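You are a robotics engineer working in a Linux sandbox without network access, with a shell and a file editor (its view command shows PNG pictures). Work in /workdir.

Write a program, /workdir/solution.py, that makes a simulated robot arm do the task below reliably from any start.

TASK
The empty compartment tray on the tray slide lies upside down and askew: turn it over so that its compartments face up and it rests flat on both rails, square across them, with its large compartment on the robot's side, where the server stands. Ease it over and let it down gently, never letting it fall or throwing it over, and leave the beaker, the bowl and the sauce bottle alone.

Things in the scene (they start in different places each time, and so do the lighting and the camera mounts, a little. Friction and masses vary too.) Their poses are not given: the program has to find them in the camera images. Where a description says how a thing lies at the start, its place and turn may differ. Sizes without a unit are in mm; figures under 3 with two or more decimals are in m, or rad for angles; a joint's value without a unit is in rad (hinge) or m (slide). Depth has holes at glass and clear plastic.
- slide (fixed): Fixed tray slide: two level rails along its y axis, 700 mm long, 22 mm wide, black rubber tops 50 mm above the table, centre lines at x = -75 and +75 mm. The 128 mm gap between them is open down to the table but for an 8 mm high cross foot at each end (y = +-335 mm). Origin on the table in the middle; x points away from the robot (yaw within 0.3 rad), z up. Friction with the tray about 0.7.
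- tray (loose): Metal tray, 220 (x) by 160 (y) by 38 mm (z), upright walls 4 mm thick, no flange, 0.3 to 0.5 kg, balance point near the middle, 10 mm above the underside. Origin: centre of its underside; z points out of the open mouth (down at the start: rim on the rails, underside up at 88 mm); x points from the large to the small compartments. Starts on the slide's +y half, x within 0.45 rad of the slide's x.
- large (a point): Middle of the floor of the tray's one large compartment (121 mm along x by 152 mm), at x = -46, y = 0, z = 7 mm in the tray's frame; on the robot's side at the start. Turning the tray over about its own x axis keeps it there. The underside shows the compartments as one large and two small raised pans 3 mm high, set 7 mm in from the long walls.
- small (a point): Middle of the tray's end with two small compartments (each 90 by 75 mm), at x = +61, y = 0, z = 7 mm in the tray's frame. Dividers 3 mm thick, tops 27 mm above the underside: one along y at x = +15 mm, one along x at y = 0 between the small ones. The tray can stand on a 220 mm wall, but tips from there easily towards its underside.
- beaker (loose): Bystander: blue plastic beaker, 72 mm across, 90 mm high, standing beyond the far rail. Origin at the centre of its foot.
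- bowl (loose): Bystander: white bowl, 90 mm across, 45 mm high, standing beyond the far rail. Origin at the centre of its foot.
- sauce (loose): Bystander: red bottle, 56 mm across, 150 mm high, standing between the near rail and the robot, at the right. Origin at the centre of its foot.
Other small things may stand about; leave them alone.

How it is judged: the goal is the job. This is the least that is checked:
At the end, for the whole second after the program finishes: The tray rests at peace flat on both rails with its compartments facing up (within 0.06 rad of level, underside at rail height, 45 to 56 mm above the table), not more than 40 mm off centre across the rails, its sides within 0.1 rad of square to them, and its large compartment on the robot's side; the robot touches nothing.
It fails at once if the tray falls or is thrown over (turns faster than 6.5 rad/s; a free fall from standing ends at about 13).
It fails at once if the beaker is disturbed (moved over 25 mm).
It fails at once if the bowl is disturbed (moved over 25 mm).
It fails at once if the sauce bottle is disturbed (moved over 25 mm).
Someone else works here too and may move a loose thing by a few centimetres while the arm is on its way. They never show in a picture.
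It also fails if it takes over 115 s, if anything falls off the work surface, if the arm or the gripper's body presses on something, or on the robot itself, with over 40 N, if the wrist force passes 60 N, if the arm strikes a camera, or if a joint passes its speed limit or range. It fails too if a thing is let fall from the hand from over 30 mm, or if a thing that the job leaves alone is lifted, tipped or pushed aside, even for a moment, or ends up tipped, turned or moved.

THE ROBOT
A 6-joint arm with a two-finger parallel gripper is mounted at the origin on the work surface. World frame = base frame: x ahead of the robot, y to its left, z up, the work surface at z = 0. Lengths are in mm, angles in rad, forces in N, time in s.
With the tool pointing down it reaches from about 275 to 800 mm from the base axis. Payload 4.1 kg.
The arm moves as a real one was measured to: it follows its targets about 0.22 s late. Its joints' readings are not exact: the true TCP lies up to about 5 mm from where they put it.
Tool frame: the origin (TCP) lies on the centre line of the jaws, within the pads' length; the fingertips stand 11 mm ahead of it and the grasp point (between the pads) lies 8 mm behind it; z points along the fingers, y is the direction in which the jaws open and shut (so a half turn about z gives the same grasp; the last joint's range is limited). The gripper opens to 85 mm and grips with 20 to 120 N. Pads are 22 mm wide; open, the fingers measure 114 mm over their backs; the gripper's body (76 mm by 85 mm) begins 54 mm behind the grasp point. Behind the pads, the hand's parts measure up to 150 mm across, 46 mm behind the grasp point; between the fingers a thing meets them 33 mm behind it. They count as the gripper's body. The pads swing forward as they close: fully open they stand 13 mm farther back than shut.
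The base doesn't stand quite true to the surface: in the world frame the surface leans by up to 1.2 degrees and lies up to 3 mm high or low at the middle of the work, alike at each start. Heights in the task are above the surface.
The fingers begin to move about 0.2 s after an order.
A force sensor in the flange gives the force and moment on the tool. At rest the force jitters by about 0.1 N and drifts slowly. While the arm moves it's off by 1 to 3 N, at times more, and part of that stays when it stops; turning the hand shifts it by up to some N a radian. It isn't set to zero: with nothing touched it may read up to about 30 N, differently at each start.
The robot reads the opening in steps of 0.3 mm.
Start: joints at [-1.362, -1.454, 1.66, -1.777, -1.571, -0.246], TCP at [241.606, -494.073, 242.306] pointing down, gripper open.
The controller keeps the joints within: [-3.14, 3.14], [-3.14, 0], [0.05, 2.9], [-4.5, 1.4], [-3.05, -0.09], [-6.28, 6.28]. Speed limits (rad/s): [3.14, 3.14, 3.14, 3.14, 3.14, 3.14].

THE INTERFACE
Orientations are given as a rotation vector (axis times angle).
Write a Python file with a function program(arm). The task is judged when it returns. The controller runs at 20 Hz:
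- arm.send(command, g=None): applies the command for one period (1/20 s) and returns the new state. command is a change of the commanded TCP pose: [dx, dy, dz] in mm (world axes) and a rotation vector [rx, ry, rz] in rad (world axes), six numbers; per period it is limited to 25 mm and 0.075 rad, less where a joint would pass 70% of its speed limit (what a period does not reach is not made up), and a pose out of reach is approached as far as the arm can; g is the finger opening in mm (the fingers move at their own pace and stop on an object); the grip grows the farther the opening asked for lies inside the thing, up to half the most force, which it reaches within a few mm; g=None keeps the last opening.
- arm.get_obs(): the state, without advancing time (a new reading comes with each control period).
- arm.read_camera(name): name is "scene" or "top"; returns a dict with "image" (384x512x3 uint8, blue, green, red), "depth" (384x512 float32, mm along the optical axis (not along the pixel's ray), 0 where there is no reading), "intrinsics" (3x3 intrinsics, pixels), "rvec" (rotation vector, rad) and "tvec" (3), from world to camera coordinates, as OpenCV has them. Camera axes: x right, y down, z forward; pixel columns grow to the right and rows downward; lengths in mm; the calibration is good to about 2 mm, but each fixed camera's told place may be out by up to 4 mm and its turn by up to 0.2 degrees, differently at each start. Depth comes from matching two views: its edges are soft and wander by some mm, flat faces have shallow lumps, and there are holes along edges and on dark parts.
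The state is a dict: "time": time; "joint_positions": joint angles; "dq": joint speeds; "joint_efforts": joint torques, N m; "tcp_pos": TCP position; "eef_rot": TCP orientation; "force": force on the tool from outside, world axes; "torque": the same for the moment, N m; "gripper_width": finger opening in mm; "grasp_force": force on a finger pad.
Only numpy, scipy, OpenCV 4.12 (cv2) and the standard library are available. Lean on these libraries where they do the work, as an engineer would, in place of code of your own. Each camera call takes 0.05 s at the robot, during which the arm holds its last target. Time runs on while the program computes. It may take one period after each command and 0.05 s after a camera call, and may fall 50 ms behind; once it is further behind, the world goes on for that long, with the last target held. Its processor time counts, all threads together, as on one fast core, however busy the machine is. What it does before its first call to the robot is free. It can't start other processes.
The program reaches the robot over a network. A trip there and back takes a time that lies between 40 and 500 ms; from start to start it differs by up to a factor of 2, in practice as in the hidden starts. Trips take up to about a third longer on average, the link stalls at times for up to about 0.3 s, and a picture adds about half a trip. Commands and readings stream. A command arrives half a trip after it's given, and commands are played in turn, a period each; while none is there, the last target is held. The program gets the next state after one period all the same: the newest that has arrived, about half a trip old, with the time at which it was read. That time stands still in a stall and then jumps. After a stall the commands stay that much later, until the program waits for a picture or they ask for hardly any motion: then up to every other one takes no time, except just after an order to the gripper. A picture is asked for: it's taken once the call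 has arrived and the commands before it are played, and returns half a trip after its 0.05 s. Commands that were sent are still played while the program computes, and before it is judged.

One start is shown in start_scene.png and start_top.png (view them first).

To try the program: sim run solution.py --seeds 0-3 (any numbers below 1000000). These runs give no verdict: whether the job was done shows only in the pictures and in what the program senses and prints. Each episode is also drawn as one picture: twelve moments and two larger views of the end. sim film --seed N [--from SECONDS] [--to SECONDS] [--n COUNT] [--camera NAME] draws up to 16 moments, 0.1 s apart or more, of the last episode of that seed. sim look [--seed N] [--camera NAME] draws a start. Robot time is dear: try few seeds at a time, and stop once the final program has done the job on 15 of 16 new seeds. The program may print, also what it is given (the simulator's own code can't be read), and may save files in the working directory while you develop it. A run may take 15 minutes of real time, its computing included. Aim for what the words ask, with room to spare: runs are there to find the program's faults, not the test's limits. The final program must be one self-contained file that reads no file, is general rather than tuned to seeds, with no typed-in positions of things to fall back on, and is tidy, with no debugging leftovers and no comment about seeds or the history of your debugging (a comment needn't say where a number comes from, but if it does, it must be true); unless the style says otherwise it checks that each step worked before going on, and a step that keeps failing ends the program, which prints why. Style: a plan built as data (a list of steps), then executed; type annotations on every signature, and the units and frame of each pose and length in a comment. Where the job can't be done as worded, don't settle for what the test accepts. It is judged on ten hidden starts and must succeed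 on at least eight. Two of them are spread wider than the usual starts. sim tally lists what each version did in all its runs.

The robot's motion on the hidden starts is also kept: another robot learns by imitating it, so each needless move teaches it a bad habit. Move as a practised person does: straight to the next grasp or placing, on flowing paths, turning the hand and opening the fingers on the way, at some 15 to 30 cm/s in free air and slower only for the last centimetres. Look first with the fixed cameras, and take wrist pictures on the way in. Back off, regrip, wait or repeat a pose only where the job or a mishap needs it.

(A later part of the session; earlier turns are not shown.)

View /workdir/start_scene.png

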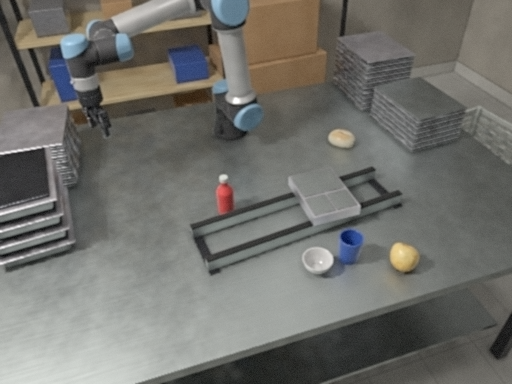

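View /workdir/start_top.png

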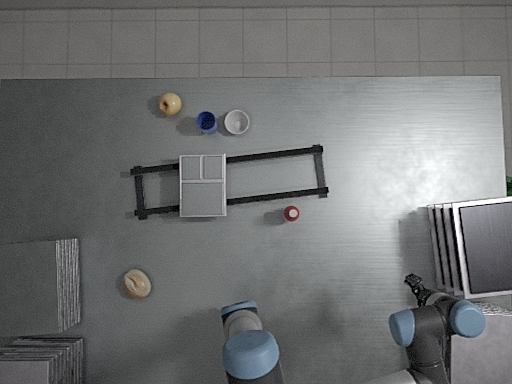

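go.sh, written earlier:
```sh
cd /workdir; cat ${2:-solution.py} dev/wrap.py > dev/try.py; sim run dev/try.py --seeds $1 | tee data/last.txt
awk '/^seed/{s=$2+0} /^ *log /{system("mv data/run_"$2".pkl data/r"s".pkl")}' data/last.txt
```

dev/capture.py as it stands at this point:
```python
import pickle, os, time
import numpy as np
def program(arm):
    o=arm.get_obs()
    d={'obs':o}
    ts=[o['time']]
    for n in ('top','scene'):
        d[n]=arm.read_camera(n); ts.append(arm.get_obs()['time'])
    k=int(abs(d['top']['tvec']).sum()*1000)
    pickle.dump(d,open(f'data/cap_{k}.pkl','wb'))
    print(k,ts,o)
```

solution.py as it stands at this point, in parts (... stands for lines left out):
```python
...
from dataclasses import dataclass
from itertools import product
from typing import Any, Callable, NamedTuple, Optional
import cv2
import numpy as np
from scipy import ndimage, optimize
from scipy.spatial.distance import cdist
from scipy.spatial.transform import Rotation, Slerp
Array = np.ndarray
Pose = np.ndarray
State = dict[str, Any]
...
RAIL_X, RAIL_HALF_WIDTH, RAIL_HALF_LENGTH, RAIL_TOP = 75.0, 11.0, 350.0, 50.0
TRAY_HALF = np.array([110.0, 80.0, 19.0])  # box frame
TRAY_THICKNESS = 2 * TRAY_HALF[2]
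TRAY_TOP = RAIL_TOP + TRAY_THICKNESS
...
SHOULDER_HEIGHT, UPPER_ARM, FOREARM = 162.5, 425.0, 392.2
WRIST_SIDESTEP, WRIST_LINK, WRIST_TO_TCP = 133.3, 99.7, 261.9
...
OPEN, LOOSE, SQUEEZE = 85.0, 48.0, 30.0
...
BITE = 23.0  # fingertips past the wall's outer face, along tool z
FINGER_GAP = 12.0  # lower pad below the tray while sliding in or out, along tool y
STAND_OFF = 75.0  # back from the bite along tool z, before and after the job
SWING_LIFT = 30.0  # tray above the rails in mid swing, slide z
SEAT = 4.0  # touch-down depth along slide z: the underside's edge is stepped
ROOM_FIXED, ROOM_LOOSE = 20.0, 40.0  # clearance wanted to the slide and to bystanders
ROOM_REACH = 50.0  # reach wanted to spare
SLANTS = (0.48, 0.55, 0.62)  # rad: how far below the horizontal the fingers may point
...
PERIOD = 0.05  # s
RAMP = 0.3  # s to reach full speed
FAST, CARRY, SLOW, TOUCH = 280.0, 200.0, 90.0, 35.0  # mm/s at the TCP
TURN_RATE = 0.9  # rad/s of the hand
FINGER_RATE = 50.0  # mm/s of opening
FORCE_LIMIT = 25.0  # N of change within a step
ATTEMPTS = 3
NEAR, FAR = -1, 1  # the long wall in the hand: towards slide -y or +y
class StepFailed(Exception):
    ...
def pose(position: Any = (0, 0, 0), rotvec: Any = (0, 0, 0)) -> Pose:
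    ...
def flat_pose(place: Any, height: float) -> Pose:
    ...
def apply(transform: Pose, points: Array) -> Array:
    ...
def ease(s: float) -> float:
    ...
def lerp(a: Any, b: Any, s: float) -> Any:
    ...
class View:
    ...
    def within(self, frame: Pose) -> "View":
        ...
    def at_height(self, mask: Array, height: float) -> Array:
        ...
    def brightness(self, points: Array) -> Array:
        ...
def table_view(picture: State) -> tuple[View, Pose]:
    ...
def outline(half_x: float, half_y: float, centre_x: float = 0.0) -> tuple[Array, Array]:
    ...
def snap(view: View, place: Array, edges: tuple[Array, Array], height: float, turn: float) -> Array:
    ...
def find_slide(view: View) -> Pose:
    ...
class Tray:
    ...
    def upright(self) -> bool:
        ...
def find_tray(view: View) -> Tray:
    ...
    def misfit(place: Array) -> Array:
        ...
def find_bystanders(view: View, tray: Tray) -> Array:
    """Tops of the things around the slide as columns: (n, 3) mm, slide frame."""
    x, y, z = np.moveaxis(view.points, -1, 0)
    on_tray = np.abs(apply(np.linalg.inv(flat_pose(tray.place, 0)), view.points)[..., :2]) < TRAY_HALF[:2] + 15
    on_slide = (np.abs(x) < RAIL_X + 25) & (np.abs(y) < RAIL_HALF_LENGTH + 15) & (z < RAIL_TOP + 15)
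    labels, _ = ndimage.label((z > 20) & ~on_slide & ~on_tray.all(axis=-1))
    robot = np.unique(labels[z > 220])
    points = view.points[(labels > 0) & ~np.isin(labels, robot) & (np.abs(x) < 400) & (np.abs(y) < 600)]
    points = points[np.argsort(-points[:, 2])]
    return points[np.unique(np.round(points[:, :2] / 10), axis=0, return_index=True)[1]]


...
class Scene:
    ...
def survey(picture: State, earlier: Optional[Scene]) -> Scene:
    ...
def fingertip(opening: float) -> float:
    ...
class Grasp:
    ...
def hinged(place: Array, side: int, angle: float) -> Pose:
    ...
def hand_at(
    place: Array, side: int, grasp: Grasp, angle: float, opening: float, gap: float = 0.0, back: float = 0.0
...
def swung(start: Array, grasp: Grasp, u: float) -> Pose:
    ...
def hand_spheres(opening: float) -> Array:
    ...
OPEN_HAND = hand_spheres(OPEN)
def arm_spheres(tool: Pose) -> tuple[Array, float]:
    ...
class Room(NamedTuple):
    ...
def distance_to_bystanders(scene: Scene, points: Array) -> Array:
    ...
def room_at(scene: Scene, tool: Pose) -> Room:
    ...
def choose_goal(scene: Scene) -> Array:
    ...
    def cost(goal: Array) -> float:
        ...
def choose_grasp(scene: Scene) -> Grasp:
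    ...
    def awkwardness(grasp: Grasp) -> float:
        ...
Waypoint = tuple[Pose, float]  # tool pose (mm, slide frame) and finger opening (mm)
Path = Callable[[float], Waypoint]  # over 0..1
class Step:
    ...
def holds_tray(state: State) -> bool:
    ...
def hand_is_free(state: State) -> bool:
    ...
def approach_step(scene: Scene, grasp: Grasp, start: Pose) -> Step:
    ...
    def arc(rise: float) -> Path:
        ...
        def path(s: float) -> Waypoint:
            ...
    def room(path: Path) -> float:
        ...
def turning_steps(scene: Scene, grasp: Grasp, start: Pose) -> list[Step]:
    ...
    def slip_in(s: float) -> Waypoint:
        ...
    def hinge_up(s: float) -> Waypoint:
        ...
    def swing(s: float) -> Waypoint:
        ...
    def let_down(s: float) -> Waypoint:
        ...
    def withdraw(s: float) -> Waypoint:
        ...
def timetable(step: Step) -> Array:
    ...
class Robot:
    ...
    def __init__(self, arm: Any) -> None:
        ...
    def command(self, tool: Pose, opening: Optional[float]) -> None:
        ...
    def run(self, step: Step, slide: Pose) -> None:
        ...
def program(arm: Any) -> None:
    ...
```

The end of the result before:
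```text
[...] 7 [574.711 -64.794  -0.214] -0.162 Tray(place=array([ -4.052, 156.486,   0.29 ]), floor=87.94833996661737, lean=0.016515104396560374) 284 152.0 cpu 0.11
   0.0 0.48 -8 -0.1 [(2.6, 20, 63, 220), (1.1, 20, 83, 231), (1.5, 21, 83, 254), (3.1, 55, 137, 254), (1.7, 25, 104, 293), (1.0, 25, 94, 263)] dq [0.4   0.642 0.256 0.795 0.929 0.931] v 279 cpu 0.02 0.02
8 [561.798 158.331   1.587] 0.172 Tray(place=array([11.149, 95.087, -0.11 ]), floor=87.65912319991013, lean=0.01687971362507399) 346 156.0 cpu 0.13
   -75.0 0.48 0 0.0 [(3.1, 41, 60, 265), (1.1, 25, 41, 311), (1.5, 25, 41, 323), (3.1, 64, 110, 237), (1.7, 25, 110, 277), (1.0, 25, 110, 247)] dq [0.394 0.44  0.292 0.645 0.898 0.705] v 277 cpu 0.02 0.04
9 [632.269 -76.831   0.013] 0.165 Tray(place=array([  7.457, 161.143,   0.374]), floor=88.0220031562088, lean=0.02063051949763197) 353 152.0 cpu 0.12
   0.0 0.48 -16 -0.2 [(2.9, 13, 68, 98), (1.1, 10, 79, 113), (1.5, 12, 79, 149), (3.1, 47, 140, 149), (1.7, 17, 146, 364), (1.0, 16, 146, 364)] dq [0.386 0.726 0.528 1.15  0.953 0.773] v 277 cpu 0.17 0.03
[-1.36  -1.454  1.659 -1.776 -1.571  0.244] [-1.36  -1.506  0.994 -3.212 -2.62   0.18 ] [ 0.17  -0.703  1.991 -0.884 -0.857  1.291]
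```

```bash
cd /workdir; cat > dev/o2.py <<'E'
import sys,pickle,time;sys.path.insert(0,'.')
from solution import *
np.set_printoptions(precision=1,suppress=True,linewidth=170)
for s in (1,4,5,8):
    d=pickle.load(open(f'data/s{s}.pkl','rb'));sc=survey(d['top'],None)
    b=sc.bystanders;print(s,b[(abs(b[:,0])<140)&(b[:,1]>-150)&(b[:,1]<300)][:12].tolist() and b[(abs(b[:,0])<140)&(b[:,1]>-150)&(b[:,1]<300)][:12])
    r=b[b[:,2]>100];print('bottle',r.min(0),r.max(0))
    if s==5:
      g=choose_grasp(sc)
      for at,side in((sc.tray.place,NEAR),(g.goal,FAR)):
        T=hand_at(at,side,g,0,85,12);c=apply(T,OPEN_HAND[:,:3]);dd=np.hypot(np.maximum(abs(abs(c[:,0])-75)-11,0),np.maximum(c[:,2]-50,0))-OPEN_HAND[:,3]
        k=np.argsort(dd)[:5];print(np.c_[OPEN_HAND[k],c[k],dd[k]])
E
python3 dev/o2.py
```

```text
1 [[-107.5  207.6   22.9]
 [ 103.5  194.2   26.2]
 [ 106.5  192.4   30. ]
 [ 118.1   52.6   32.3]
 [ 119.8   56.7   27.9]
 [ 120.2   69.    22.5]
 [ 118.2   78.9   32.7]
 [ 119.4   92.1   22.3]
 [ 121.8  128.1   28.4]
 [ 124.3  147.6   23.5]
 [ 116.3  186.5   28. ]
 [ 125.2  136.7   20.1]]
bottle [-235.4 -250.   103.6] [ 76.6 599.9 165.1]
4 [[101.2 -66.8  20.8]
 [100.2 -63.2  21.1]
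 [103.8 166.8  21.5]]
bottle [-399.4 -248.   102.1] [-113.1  599.4  165.6]
5 [[-139.3  119.2   32.8]
 [-137.3  127.8   25.7]
 [-128.1  145.6   33.6]
 [-123.3  159.1   22.3]
 [ 103.3  148.5   25.2]
 [ 115.4  143.3   21.6]]
bottle [-399.4 -208.3  101.6] [-114.4  600.   167.7]
[[  -7.    65.5  -80.     9.   -47.5  -47.3   44.1    7.5]
 [ -14.    50.5  -47.2    7.   -49.4  -10.7   43.9    7.6]
 [  -7.    62.  -100.     9.   -48.2  -63.7   56.     7.9]
 [  -7.    67.5  -53.2    8.   -46.   -24.2   30.5   10. ]
 [  -5.    50.5  -24.2    7.   -38.9    8.6   32.5   18.1]]
[[   7.   -62.  -100.     9.    44.8  156.1   54.1   10.6]
 [   7.   -65.5  -80.     9.    38.9  140.7   42.2   16.1]
 [   0.     0.   -95.    44.    36.6  125.   107.8   20. ]
 [  14.   -50.5  -47.2    7.    35.9  104.2   40.1   21.1]
 [  -7.   -62.  -100.     9.    31.4  159.7   56.    24.1]]
8 [[117.2 179.8  31.4]
 [123.1 185.2  22. ]
 [129.7  26.7  22.6]
 [132.6  44.9  21.2]
 [132.9  48.3  22.5]
 [133.9  61.8  28.2]
 [134.4  68.5  30.7]
 [126.1 181.1  22.4]
 [135.7  72.7  27. ]
 [135.6  75.8  29.9]]
bottle [-155.3 -246.8  103.3] [-118.2 -212.1  156.4]
```

```bash
cd /workdir; python3 - <<'E'
s=open('solution.py').read()
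a=s.index('    on_tray = np.abs'); b=s.index('    robot = np.unique')
s=s[:a]+'''    on_tray = np.abs(apply(np.linalg.inv(flat_pose(tray.place, 0)), view.points)[..., :2]) < TRAY_HALF[:2]
    on_slide = (np.abs(x) < RAIL_X + RAIL_HALF_WIDTH) & (np.abs(y) < RAIL_HALF_LENGTH) & (z < RAIL_TOP + 15)
    known = ndimage.binary_dilation((on_tray.all(axis=-1) | on_slide) & (z > 20), iterations=3)
    labels, _ = ndimage.label(ndimage.binary_opening((z > 20) & ~known, np.ones((3, 3))))
'''+s[b:]
open('solution.py','w').write(s)
E
OMP_NUM_THREADS=1 python3 dev/off.py | grep dq; bash dev/go.sh 6; ls pics
```

```text
   0.0 0.48 -8 -0.1 [(2.3, 22, 80, 258), (1.1, 19, 72, 268), (1.5, 21, 72, 288), (3.1, 52, 136, 288), (1.7, 25, 169, 317), (1.0, 25, 169, 287)] dq [0.417 0.638 0.217 0.703 0.942 0.919] v 279 cpu 0.02 0.02
   0.0 0.48 0 0.0 [(2.9, 29, 61, 265), (1.1, 25, 58, 354), (1.5, 25, 58, 373), (3.1, 56, 116, 311), (1.7, 25, 175, 347), (1.0, 25, 164, 314)] dq [0.492 0.551 0.305 0.611 0.899 0.841] v 280 cpu 0.02 0.04
   0.0 0.48 8 0.3 [(2.2, 20, 59, 265), (1.1, 17, 51, 434), (1.5, 18, 51, 443), (3.1, 49, 119, 247), (1.7, 18, 127, 254), (1.0, 16, 127, 215)] dq [0.428 0.469 0.553 0.462 0.766 0.861] v 274 cpu 0.09 0.01
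   0.0 0.48 16 0.2 [(2.7, 20, 59, 216), (1.1, 17, 57, 301), (1.5, 18, 57, 322), (3.1, 47, 96, 227), (1.7, 17, 141, 276), (1.0, 16, 141, 244)] dq [0.417 0.419 0.361 0.623 0.829 0.796] v 277 cpu 0.10 0.04
   0.0 0.48 0 0.3 [(2.7, 32, 64, 265), (1.1, 22, 40, 333), (1.5, 22, 41, 337), (3.1, 54, 109, 78), (1.7, 24, 108, 78), (1.0, 23, 108, 38)] dq [0.354 0.491 0.631 0.651 0.805 0.803] v 280 cpu 0.03 0.03
   0.0 0.48 16 0.3 [(2.5, 10, 44, 265), (1.1, 6, 39, 457), (1.5, 7, 40, 464), (3.1, 44, 86, 214), (1.7, 10, 112, 214), (1.0, 8, 112, 174)] dq [0.459 0.496 0.601 0.714 0.759 0.853] v 275 cpu 0.26 0.04
   0.0 0.48 0 0.0 [(2.7, 36, 70, 264), (1.1, 25, 45, 385), (1.5, 25, 46, 394), (3.1, 64, 113, 274), (1.7, 25, 172, 286), (1.0, 25, 172, 251)] dq [0.439 0.477 0.348 0.748 0.894 0.713] v 279 cpu 0.01 0.04
   0.0 0.48 -8 -0.1 [(2.6, 20, 63, 220), (1.1, 20, 83, 231), (1.5, 21, 83, 254), (3.1, 55, 144, 254), (1.7, 25, 173, 293), (1.0, 25, 174, 263)] dq [0.4   0.642 0.256 0.795 0.929 0.931] v 279 cpu 0.02 0.02
   0.0 0.48 0 0.0 [(3.1, 41, 60, 265), (1.1, 25, 41, 311), (1.5, 25, 41, 323), (3.1, 64, 110, 227), (1.7, 25, 155, 232), (1.0, 25, 155, 199)] dq [0.416 0.446 0.29  0.645 0.893 0.77 ] v 277 cpu 0.01 0.04
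   0.0 0.48 -16 -0.2 [(2.9, 13, 68, 98), (1.1, 10, 79, 113), (1.5, 12, 79, 149), (3.1, 47, 140, 149), (1.7, 17, 175, 364), (1.0, 16, 175, 364)] dq [0.386 0.726 0.528 1.15  0.953 0.773] v 277 cpu 0.19 0.03
seed 6: stopped at 10.10 s: the program stopped with an error, or used up its computing time (10.1 s, 0.21 s of it while the program computed)
  peaks (forces smoothed over 0.04 s; joint_speed as a share of its limit): {'wrist_N': 31.17, 'joint_speed': 0.28}
  printed:
    Traceback (most recent call last):
      File "/workdir/dev/try.py", line 624, in program
        _inner(w)
        ~~~~~~^^^
      File "/workdir/dev/try.py", line 609, in program
        robot.run(step, scene.slide)
        ~~~~~~~~~^^^^^^^^^^^^^^^^^^^
      File "/workdir/dev/try.py", line 589, in run
        raise StepFailed(f"{step.name}: the hand ran into something")
    program.StepFailed: let down: the hand ran into something
    Tray(place=array([ 13.7402333 , 125.45663016,  -0.15455796]), floor=87.45808972969033, lean=0.007656334641241522) Grasp(slant=0.48, offset=0, heading=np.float64(0.0), goal=array([0., 0., 0.]))
    Tray(place=array([ 13.93086206, 125.5178055 ,  -0.15144132]), floor=87.12234121264969, lean=0.028398082422749178) Grasp(slant=0.48, offset=0, heading=np.float64(0.0), goal=array([0., 0., 0.]))
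    slip around the wall 3.1583
    hinge up and clamp 4.9833
    swing over 6.7583
    let down 9.7833
    log 1993441
seed 6 drawn, picture: /workdir/pics/film_11_6.png
1 run
all.png
film_11_6.png
fit.png
h.png
```

View /workdir/pics/film_11_6.png

```bash
cd /workdir; cat > dev/lg.py <<'E'
import sys,pickle;sys.path.insert(0,'.')
from solution import *
np.set_printoptions(precision=1,suppress=True,linewidth=190,floatmode='fixed')
L=pickle.load(open(f'data/r{sys.argv[1]}.pkl','rb'));t0,t1=float(sys.argv[2]),float(sys.argv[3]);k=int(sys.argv[4]) if len(sys.argv)>4 else 1
sc=survey(L['p'][0][2],None);f0=L['s'][0]['force'];m0=L['s'][0]['torque'];C=L['p'][0][3]['tcp_pos']+np.cumsum([c[:3] for c,g in L['c']],0);I=np.linalg.inv(sc.slide)
for i,s in enumerate(L['s']):
    if t0<=s['time']<=t1 and i%k==0:
        T=I@pose(s['tcp_pos'],s['eef_rot']);g=L['c'][i][1]
        print('%.2f'%s['time'],apply(I,C[i]),T[:3,3],'%.2f'%np.arctan2(-T[2,2],T[1,2]),'g',g and round(g),'w %.1f N %.0f'%(s['gripper_width'],s['grasp_force']),'F',s['force']-f0,'M',(s['torque']-m0)*10)
E
python3 dev/lg.py 6 4 11 2
```

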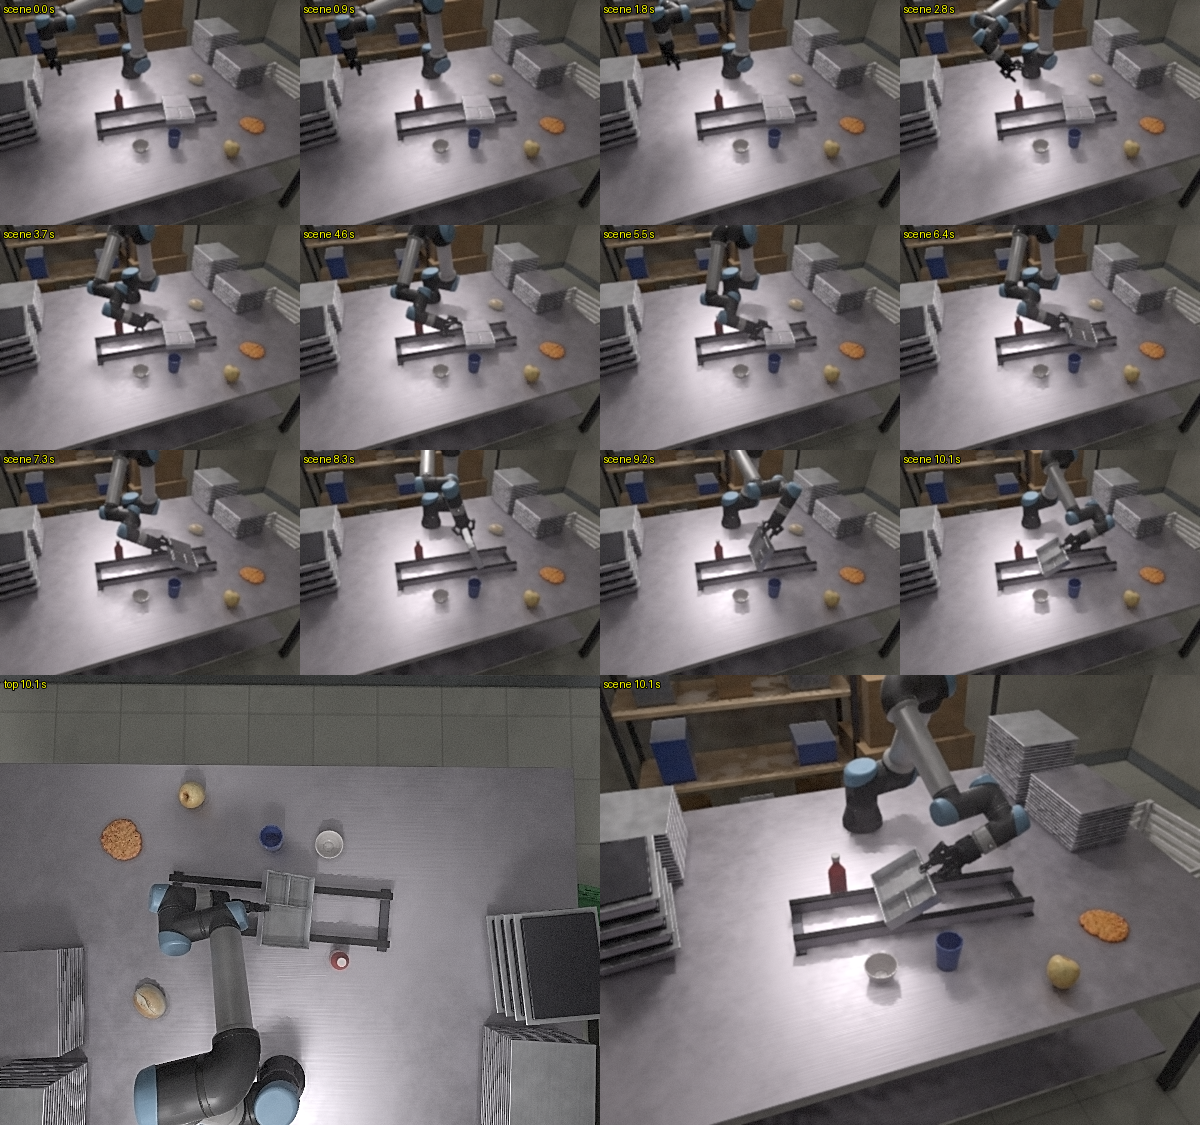

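```text
4.05 [-2.9 18.3 99.2] [ -3.3  16.0 100.9] 0.49 g 85 w 85.1 N 0 F [-5.7 -0.5  5.6] M [-12.2   6.9   3.4]
4.15 [-1.7 25.6 95.3] [ -3.2  16.4 100.4] 0.49 g 85 w 85.1 N 0 F [-5.5 -0.7  5.5] M [-12.2   6.8   3.2]
4.25 [ 0.2 36.7 89.5] [ -3.2  16.6 100.2] 0.48 g 85 w 85.1 N 0 F [-5.6 -0.7  5.6] M [-12.3   6.8   3.1]
4.34 [ 2.1 48.1 83.5] [ -3.2  16.7 100.1] 0.48 g 85 w 85.1 N 0 F [-5.6 -0.8  5.7] M [-12.2   6.8   3.2]
4.41 [ 3.8 59.0 77.8] [ -3.1  16.8 100.0] 0.48 g 85 w 85.1 N 0 F [-5.7 -0.9  5.6] M [-12.4   6.9   3.2]
4.55 [ 5.1 67.3 73.4] [-2.6 20.0 98.2] 0.49 g 85 w 85.1 N 0 F [-6.4 -1.2  6.1] M [-12.1   7.0   3.3]
4.66 [ 6.0 73.6 70.1] [-1.2 27.0 94.5] 0.49 g 85 w 85.1 N 0 F [-6.3 -1.6  6.0] M [-12.5   6.9   3.3]
4.73 [ 6.8 78.3 67.6] [-0.0 33.7 90.9] 0.49 g 85 w 85.1 N 0 F [-6.2 -0.8  6.0] M [-12.3   6.9   3.1]
4.85 [ 7.2 81.3 66.0] [ 2.0 45.6 84.5] 0.49 g 85 w 85.1 N 0 F [-5.7 -0.6  5.6] M [-12.2   6.9   3.1]
4.93 [ 7.4 82.4 65.4] [ 3.3 53.9 80.2] 0.49 g 85 w 85.1 N 0 F [-5.5 -0.7  6.0] M [-12.4   6.8   3.0]
5.03 [ 7.4 82.6 65.6] [ 4.6 62.7 75.6] 0.49 g 85 w 85.1 N 0 F [-5.6 -0.4  5.9] M [-12.2   6.8   3.1]
5.14 [ 7.6 84.1 68.4] [ 5.6 70.2 71.7] 0.48 g 85 w 85.1 N 0 F [-6.1 -0.8  5.0] M [-12.5   7.1   3.4]
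5.24 [ 8.1 87.2 75.0] [ 6.4 75.5 68.9] 0.48 g 85 w 85.1 N 0 F [-6.0 -1.1  5.3] M [-12.4   6.8   3.3]
5.34 [ 7.8 85.1 82.6] [ 6.9 78.9 67.2] 0.48 g 80 w 85.1 N 0 F [-6.1 -0.3  5.2] M [-12.2   7.1   3.2]
5.46 [ 7.5 83.2 90.2] [ 7.2 81.1 66.1] 0.48 g 75 w 85.1 N 0 F [-5.9 -0.7  5.9] M [-12.3   7.0   3.2]
5.55 [ 7.3 82.0 97.7] [ 7.3 82.2 66.3] 0.48 g 70 w 85.1 N 0 F [-6.0 -1.2  5.8] M [-12.8   7.1   3.4]
5.62 [  7.2  81.4 105.1] [ 7.4 83.3 67.7] 0.48 g 65 w 85.1 N 0 F [-5.6 -1.0  5.2] M [-13.0   6.9   3.3]
5.75 [  7.2  81.4 112.2] [ 7.8 85.1 73.3] 0.48 g 60 w 84.8 N 0 F [-6.5  0.0  5.1] M [-12.4   7.1   3.4]
5.86 [  7.3  82.0 119.2] [ 7.8 84.7 80.2] 0.48 g 55 w 80.6 N 0 F [-5.7 -0.2  4.3] M [-12.6   6.6   3.1]
5.94 [  7.5  83.3 125.9] [ 7.6 83.8 86.1] 0.48 g 51 w 77.3 N 1 F [-5.8  0.5  3.6] M [-14.4   7.0   2.9]
6.04 [  7.7  84.3 130.8] [ 7.5 82.7 93.3] 0.48 g 46 w 72.6 N 1 F [-5.4  0.2  3.4] M [-14.4   7.2   3.0]
6.15 [  7.8  84.9 133.7] [  7.4  81.9 101.3] 0.48 g 41 w 67.1 N 1 F [-6.2 -1.2  2.4] M [-18.5   8.2   3.3]
6.23 [  7.8  84.8 134.5] [  7.3  81.6 107.3] 0.48 g 36 w 62.9 N 1 F [-6.0  0.3  3.9] M [-15.1   7.5   3.2]
6.36 [  7.8  84.8 134.5] [  7.4  82.1 116.0] 0.48 g 32 w 56.6 N 1 F [-6.6 -1.9  3.3] M [-17.4   8.1   3.6]
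6.44 [  7.8  84.8 134.5] [  7.5  82.8 121.6] 0.48 g 30 w 53.2 N 1 F [-6.0 -0.2  3.8] M [-15.0   7.5   3.1]
6.54 [  7.8  84.8 134.5] [  7.6  83.6 127.0] 0.48 g None w 48.3 N 1 F [-6.2 -0.7  3.5] M [-15.3   7.4   3.1]
6.64 [  7.8  84.8 134.5] [  7.7  84.3 130.9] 0.48 g None w 43.3 N 1 F [-6.3 -1.4  3.7] M [-15.4   7.4   3.0]
6.76 [  7.8  84.8 134.5] [  7.8  84.6 133.1] 0.48 g None w 37.6 N 35 F [-6.2 -2.2  5.3] M [-11.7   6.4   3.6]
6.86 [  7.7  84.7 137.2] [  7.7  84.7 133.9] 0.48 g 30 w 36.8 N 59 F [-5.3 -0.4  3.2] M [-16.4   7.2   2.7]
6.96 [  7.6  82.6 149.5] [  7.6  84.8 134.1] 0.48 g 30 w 36.8 N 59 F [-5.2 -0.0  2.4] M [-19.0   7.5   2.3]
7.03 [  7.5  79.3 165.3] [  7.6  84.8 134.2] 0.48 g 30 w 36.8 N 59 F [-5.4 -0.2  2.1] M [-19.6   7.8   2.4]
7.10 [  7.3  76.2 179.2] [  7.6  84.8 134.2] 0.48 g 30 w 36.8 N 59 F [-5.6 -0.2  2.0] M [-20.0   8.1   2.5]
7.26 [  7.1  73.6 191.3] [  7.5  84.8 134.7] 0.49 g 30 w 36.8 N 59 F [-5.6 -0.4  0.9] M [-22.9   9.2   2.8]
7.34 [  6.9  71.4 202.1] [  7.4  84.4 137.3] 0.49 g 30 w 36.8 N 59 F [-5.8 -0.8  0.8] M [-23.7   9.5   2.9]
7.43 [  6.6  69.5 211.7] [  7.3  83.1 144.6] 0.53 g 30 w 36.8 N 59 F [-5.6  0.3  1.0] M [-22.7   9.3   2.9]
7.53 [  6.3  67.9 219.9] [  7.2  81.2 155.3] 0.58 g 30 w 36.8 N 59 F [-5.7 -0.8  0.3] M [-21.5   8.4   2.5]
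7.65 [  6.0  66.6 226.8] [  7.0  78.2 170.9] 0.67 g 30 w 36.8 N 59 F [-5.6  0.2  0.7] M [-19.4   7.8   1.9]
7.76 [  5.6  65.5 232.4] [  6.7  75.6 183.2] 0.76 g 30 w 36.8 N 60 F [-5.3 -0.5  0.4] M [-18.6   7.4   1.5]
7.85 [  5.1  64.6 236.6] [  6.5  73.6 193.1] 0.83 g 30 w 36.8 N 60 F [-6.0  0.2  0.7] M [-17.2   7.0   1.1]
7.96 [  4.6  63.9 239.5] [  6.1  71.4 203.8] 0.92 g 30 w 36.8 N 60 F [-5.9 -0.2 -0.2] M [-15.4   6.4   0.7]
8.02 [  4.1  63.2 241.1] [  5.9  70.4 209.0] 0.98 g 30 w 36.8 N 60 F [-5.5  0.2 -1.0] M [-14.4   5.8   0.4]
8.15 [  3.5  62.5 241.2] [  5.4  68.2 219.5] 1.09 g 30 w 36.8 N 60 F [-6.5  0.3 -0.8] M [-12.0   5.3  -0.0]
8.26 [  2.8  61.8 240.0] [  5.0  66.8 226.4] 1.19 g 30 w 36.8 N 60 F [-5.4  0.4 -2.6] M [-9.8  4.2 -0.4]
8.30 [  2.2  61.1 237.4] [  4.8  66.3 228.6] 1.22 g 30 w 36.8 N 60 F [-6.3 -0.1 -2.7] M [-8.9  4.2 -0.7]
8.38 [  1.6  60.3 233.5] [  4.3  65.3 232.4] 1.30 g 30 w 36.8 N 60 F [-6.7 -0.4 -2.0] M [-7.5  3.6 -0.9]
8.53 [  1.0  59.3 228.1] [  3.6  64.0 236.7] 1.42 g 30 w 36.8 N 60 F [-6.4  0.2 -2.7] M [-4.3  2.7 -1.3]
8.63 [  0.6  58.1 221.5] [  3.0  63.1 238.2] 1.52 g 30 w 36.8 N 60 F [-6.2 -0.3 -3.6] M [-1.8  2.0 -1.7]
8.69 [  0.2  56.7 213.5] [  2.6  62.6 238.3] 1.57 g 30 w 36.8 N 60 F [-6.4 -0.5 -2.8] M [-0.9  1.9 -1.8]
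8.84 [  0.0  55.0 204.2] [  1.7  61.4 236.6] 1.71 g 30 w 36.8 N 60 F [-6.1 -1.0 -3.3] M [ 2.3  1.0 -1.9]
8.95 [  0.0  53.0 193.6] [  1.1  60.4 233.4] 1.80 g 30 w 36.8 N 61 F [-6.8 -0.1 -3.6] M [ 4.7  0.3 -2.2]
9.06 [  0.0  50.6 181.6] [  0.5  59.3 228.6] 1.90 g 30 w 36.8 N 61 F [-5.9 -1.8 -3.7] M [ 6.8 -0.3 -2.2]
9.14 [  0.0  47.9 168.2] [  0.1  58.3 223.9] 1.97 g 30 w 36.8 N 61 F [-6.8 -1.5 -3.7] M [ 8.5 -0.5 -2.5]
9.25 [  0.0  45.4 156.1] [ -0.4  56.8 216.3] 2.07 g 30 w 36.8 N 61 F [-6.7 -2.6 -4.6] M [10.6 -1.2 -2.3]
9.32 [  0.0  43.6 147.2] [ -0.6  55.6 210.2] 2.14 g 30 w 36.8 N 61 F [-6.0 -2.6 -5.1] M [12.1 -1.7 -2.5]
9.45 [  0.0  42.4 140.4] [ -0.8  53.3 198.3] 2.25 g 30 w 36.8 N 61 F [-6.9 -2.9 -5.5] M [14.4 -2.4 -2.5]
9.55 [  0.0  41.6 135.2] [ -0.8  51.0 187.3] 2.34 g 30 w 36.8 N 61 F [-6.5 -2.9 -5.1] M [15.8 -3.0 -2.3]
9.66 [  0.0  41.2 131.8] [ -0.9  48.4 174.2] 2.43 g 30 w 36.8 N 61 F [-6.2 -3.7 -6.5] M [18.0 -3.6 -2.4]
9.73 [  0.0  41.2 130.5] [ -0.8  46.7 165.4] 2.49 g 30 w 36.8 N 61 F [-7.7 -4.1 -6.5] M [19.3 -3.9 -2.3]
9.81 [  0.0  41.2 130.5] [ -0.7  45.3 157.6] 2.54 g 30 w 36.8 N 61 F [-6.9 -0.9 -0.9] M [11.8 -3.8 -3.5]
9.95 [  0.0  41.2 130.6] [  0.4  43.7 147.2] 2.60 g 32 w 36.8 N 58 F [-7.4 11.2 17.1] M [-22.9   1.6  -6.1]
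```

```bash
cd /workdir; python3 - <<'E'
s=open('solution.py').read()
s+='''

def program(arm):
    robot = Robot(arm)
    scene = survey(arm.read_camera("top"), None)
    grasp = choose_grasp(scene)
    robot.run(approach_step(scene, grasp, np.linalg.inv(scene.slide) @ robot.target), scene.slide)
    scene = survey(arm.read_camera("top"), scene)
    grasp = choose_grasp(scene)
    print(scene.tray, grasp)
    def snapn():
        for _ in range(10): robot.command(robot.target, None)
        arm.read_camera("top"); arm.read_camera("scene")
    st = turning_steps(scene, grasp, np.linalg.inv(scene.slide) @ robot.target)
    robot.run(st[0], scene.slide); snapn()
    robot.run(st[1], scene.slide); snapn()
    for a,b in ((0,.2),(.2,.5),(.5,.85)):
        robot.run(Step('s',lambda s:st[2].path(lerp(a,b,s)),200,200,holds_tray),scene.slide); snapn()
'''
open('dev/exp.py','w').write(s)
E
bash dev/go.sh 6 dev/exp.py
cat > dev/inhand.py <<'E'
import sys,pickle;sys.path.insert(0,'.')
from solution import *
np.set_printoptions(precision=1,suppress=True,linewidth=190,floatmode='fixed')
L=pickle.load(open(f'data/r{sys.argv[1]}.pkl','rb'));sc=survey(L['p'][0][2],None);sc=survey(L['p'][1][2],sc);g=choose_grasp(sc);pl=sc.tray.place
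inh=np.linalg.inv(hinged(pl,NEAR,g.slant))@hand_at(pl,NEAR,g,g.slant,38);rows={'top':[],'scene':[]}
for i,n,p,o in L['p'][2:]:
    v,tb=table_view(p);T=pose(o['tcp_pos'],o['eef_rot']);B=T@np.linalg.inv(inh);q=v.within(B).points
    m=(abs(q[...,0])<90)&(abs(q[...,1]-10)<50)&(abs(q[...,2])<45)&(v.within(sc.slide).points[...,2]>60);r=q[m]
    if len(r)>50:
        co=np.linalg.lstsq(np.c_[r[:,:2],np.ones(len(r))],r[:,2],rcond=None)[0];print(n,len(r),np.degrees(co[:2]),co[2].round(1),o['gripper_width'])
    Z=7;im=cv2.resize(p['image'],None,fx=Z,fy=Z,interpolation=cv2.INTER_CUBIC);im=(255*(im/255.)**.6).astype('u1')
    def pr(P):
        x=P@v.projection[:,:3].T+v.projection[:,3];return ((x[:,:2]/x[:,2:]+.5)*Z).astype('i4')
    sq=np.array([[1,1],[1,-1],[-1,-1],[-1,1.]])*[110,80]
    for z in(-19,19): cv2.polylines(im,[pr(apply(B,np.c_[sq,[z]*4]))],True,(0,255,0),1)
    for c in pr(apply(T,hand_spheres(o['gripper_width'])[:24,:3])): cv2.circle(im,tuple(map(int,c)),2,(0,0,255),-1)
    u,w=pr(T[None,:3,3])[0];rows[n].append(im[w-300:w+300,u-300:u+300])
cv2.imwrite('pics/inh.png',np.vstack([np.hstack([rows['top'][k] for k in (0,1,4)]),np.hstack([rows['scene'][k] for k in (0,1,2)]),np.hstack([rows['scene'][3],rows['scene'][4],rows['top'][3]])]))
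E
python3 dev/inhand.py 6
```

View /workdir/pics/inh.png

```text
seed 6: ran (19.0 s, 0.21 s of it while the program computed)
  peaks (forces smoothed over 0.04 s; joint_speed as a share of its limit): {'wrist_N': 4.46, 'joint_speed': 0.27}
  printed:
    Tray(place=array([ 13.93086206, 125.5178055 ,  -0.15144132]), floor=87.12234121264969, lean=0.028398082422749178) Grasp(slant=0.48, offset=0, heading=np.float64(0.0), goal=array([0., 0., 0.]))
    log 1993441
seed 6 drawn, picture: /workdir/pics/film_12_6.png
1 run
top 248 [ 0.2 16.7] 48.8 85.086
scene 106 [ 0.8 21.4] 53.3 85.086
top 1280 [0.2 2.3] 17.0 36.801
scene 769 [-0.4  4.0] 15.9 36.801
top 1119 [0.6 3.5] 17.7 36.801
scene 565 [-3.6  1.5] 16.5 36.801
scene 199 [1.0 1.5] 2.1 36.801
top 1233 [0.2 1.4] 15.5 36.801
scene 921 [-0.5  4.0] 15.3 36.801
```

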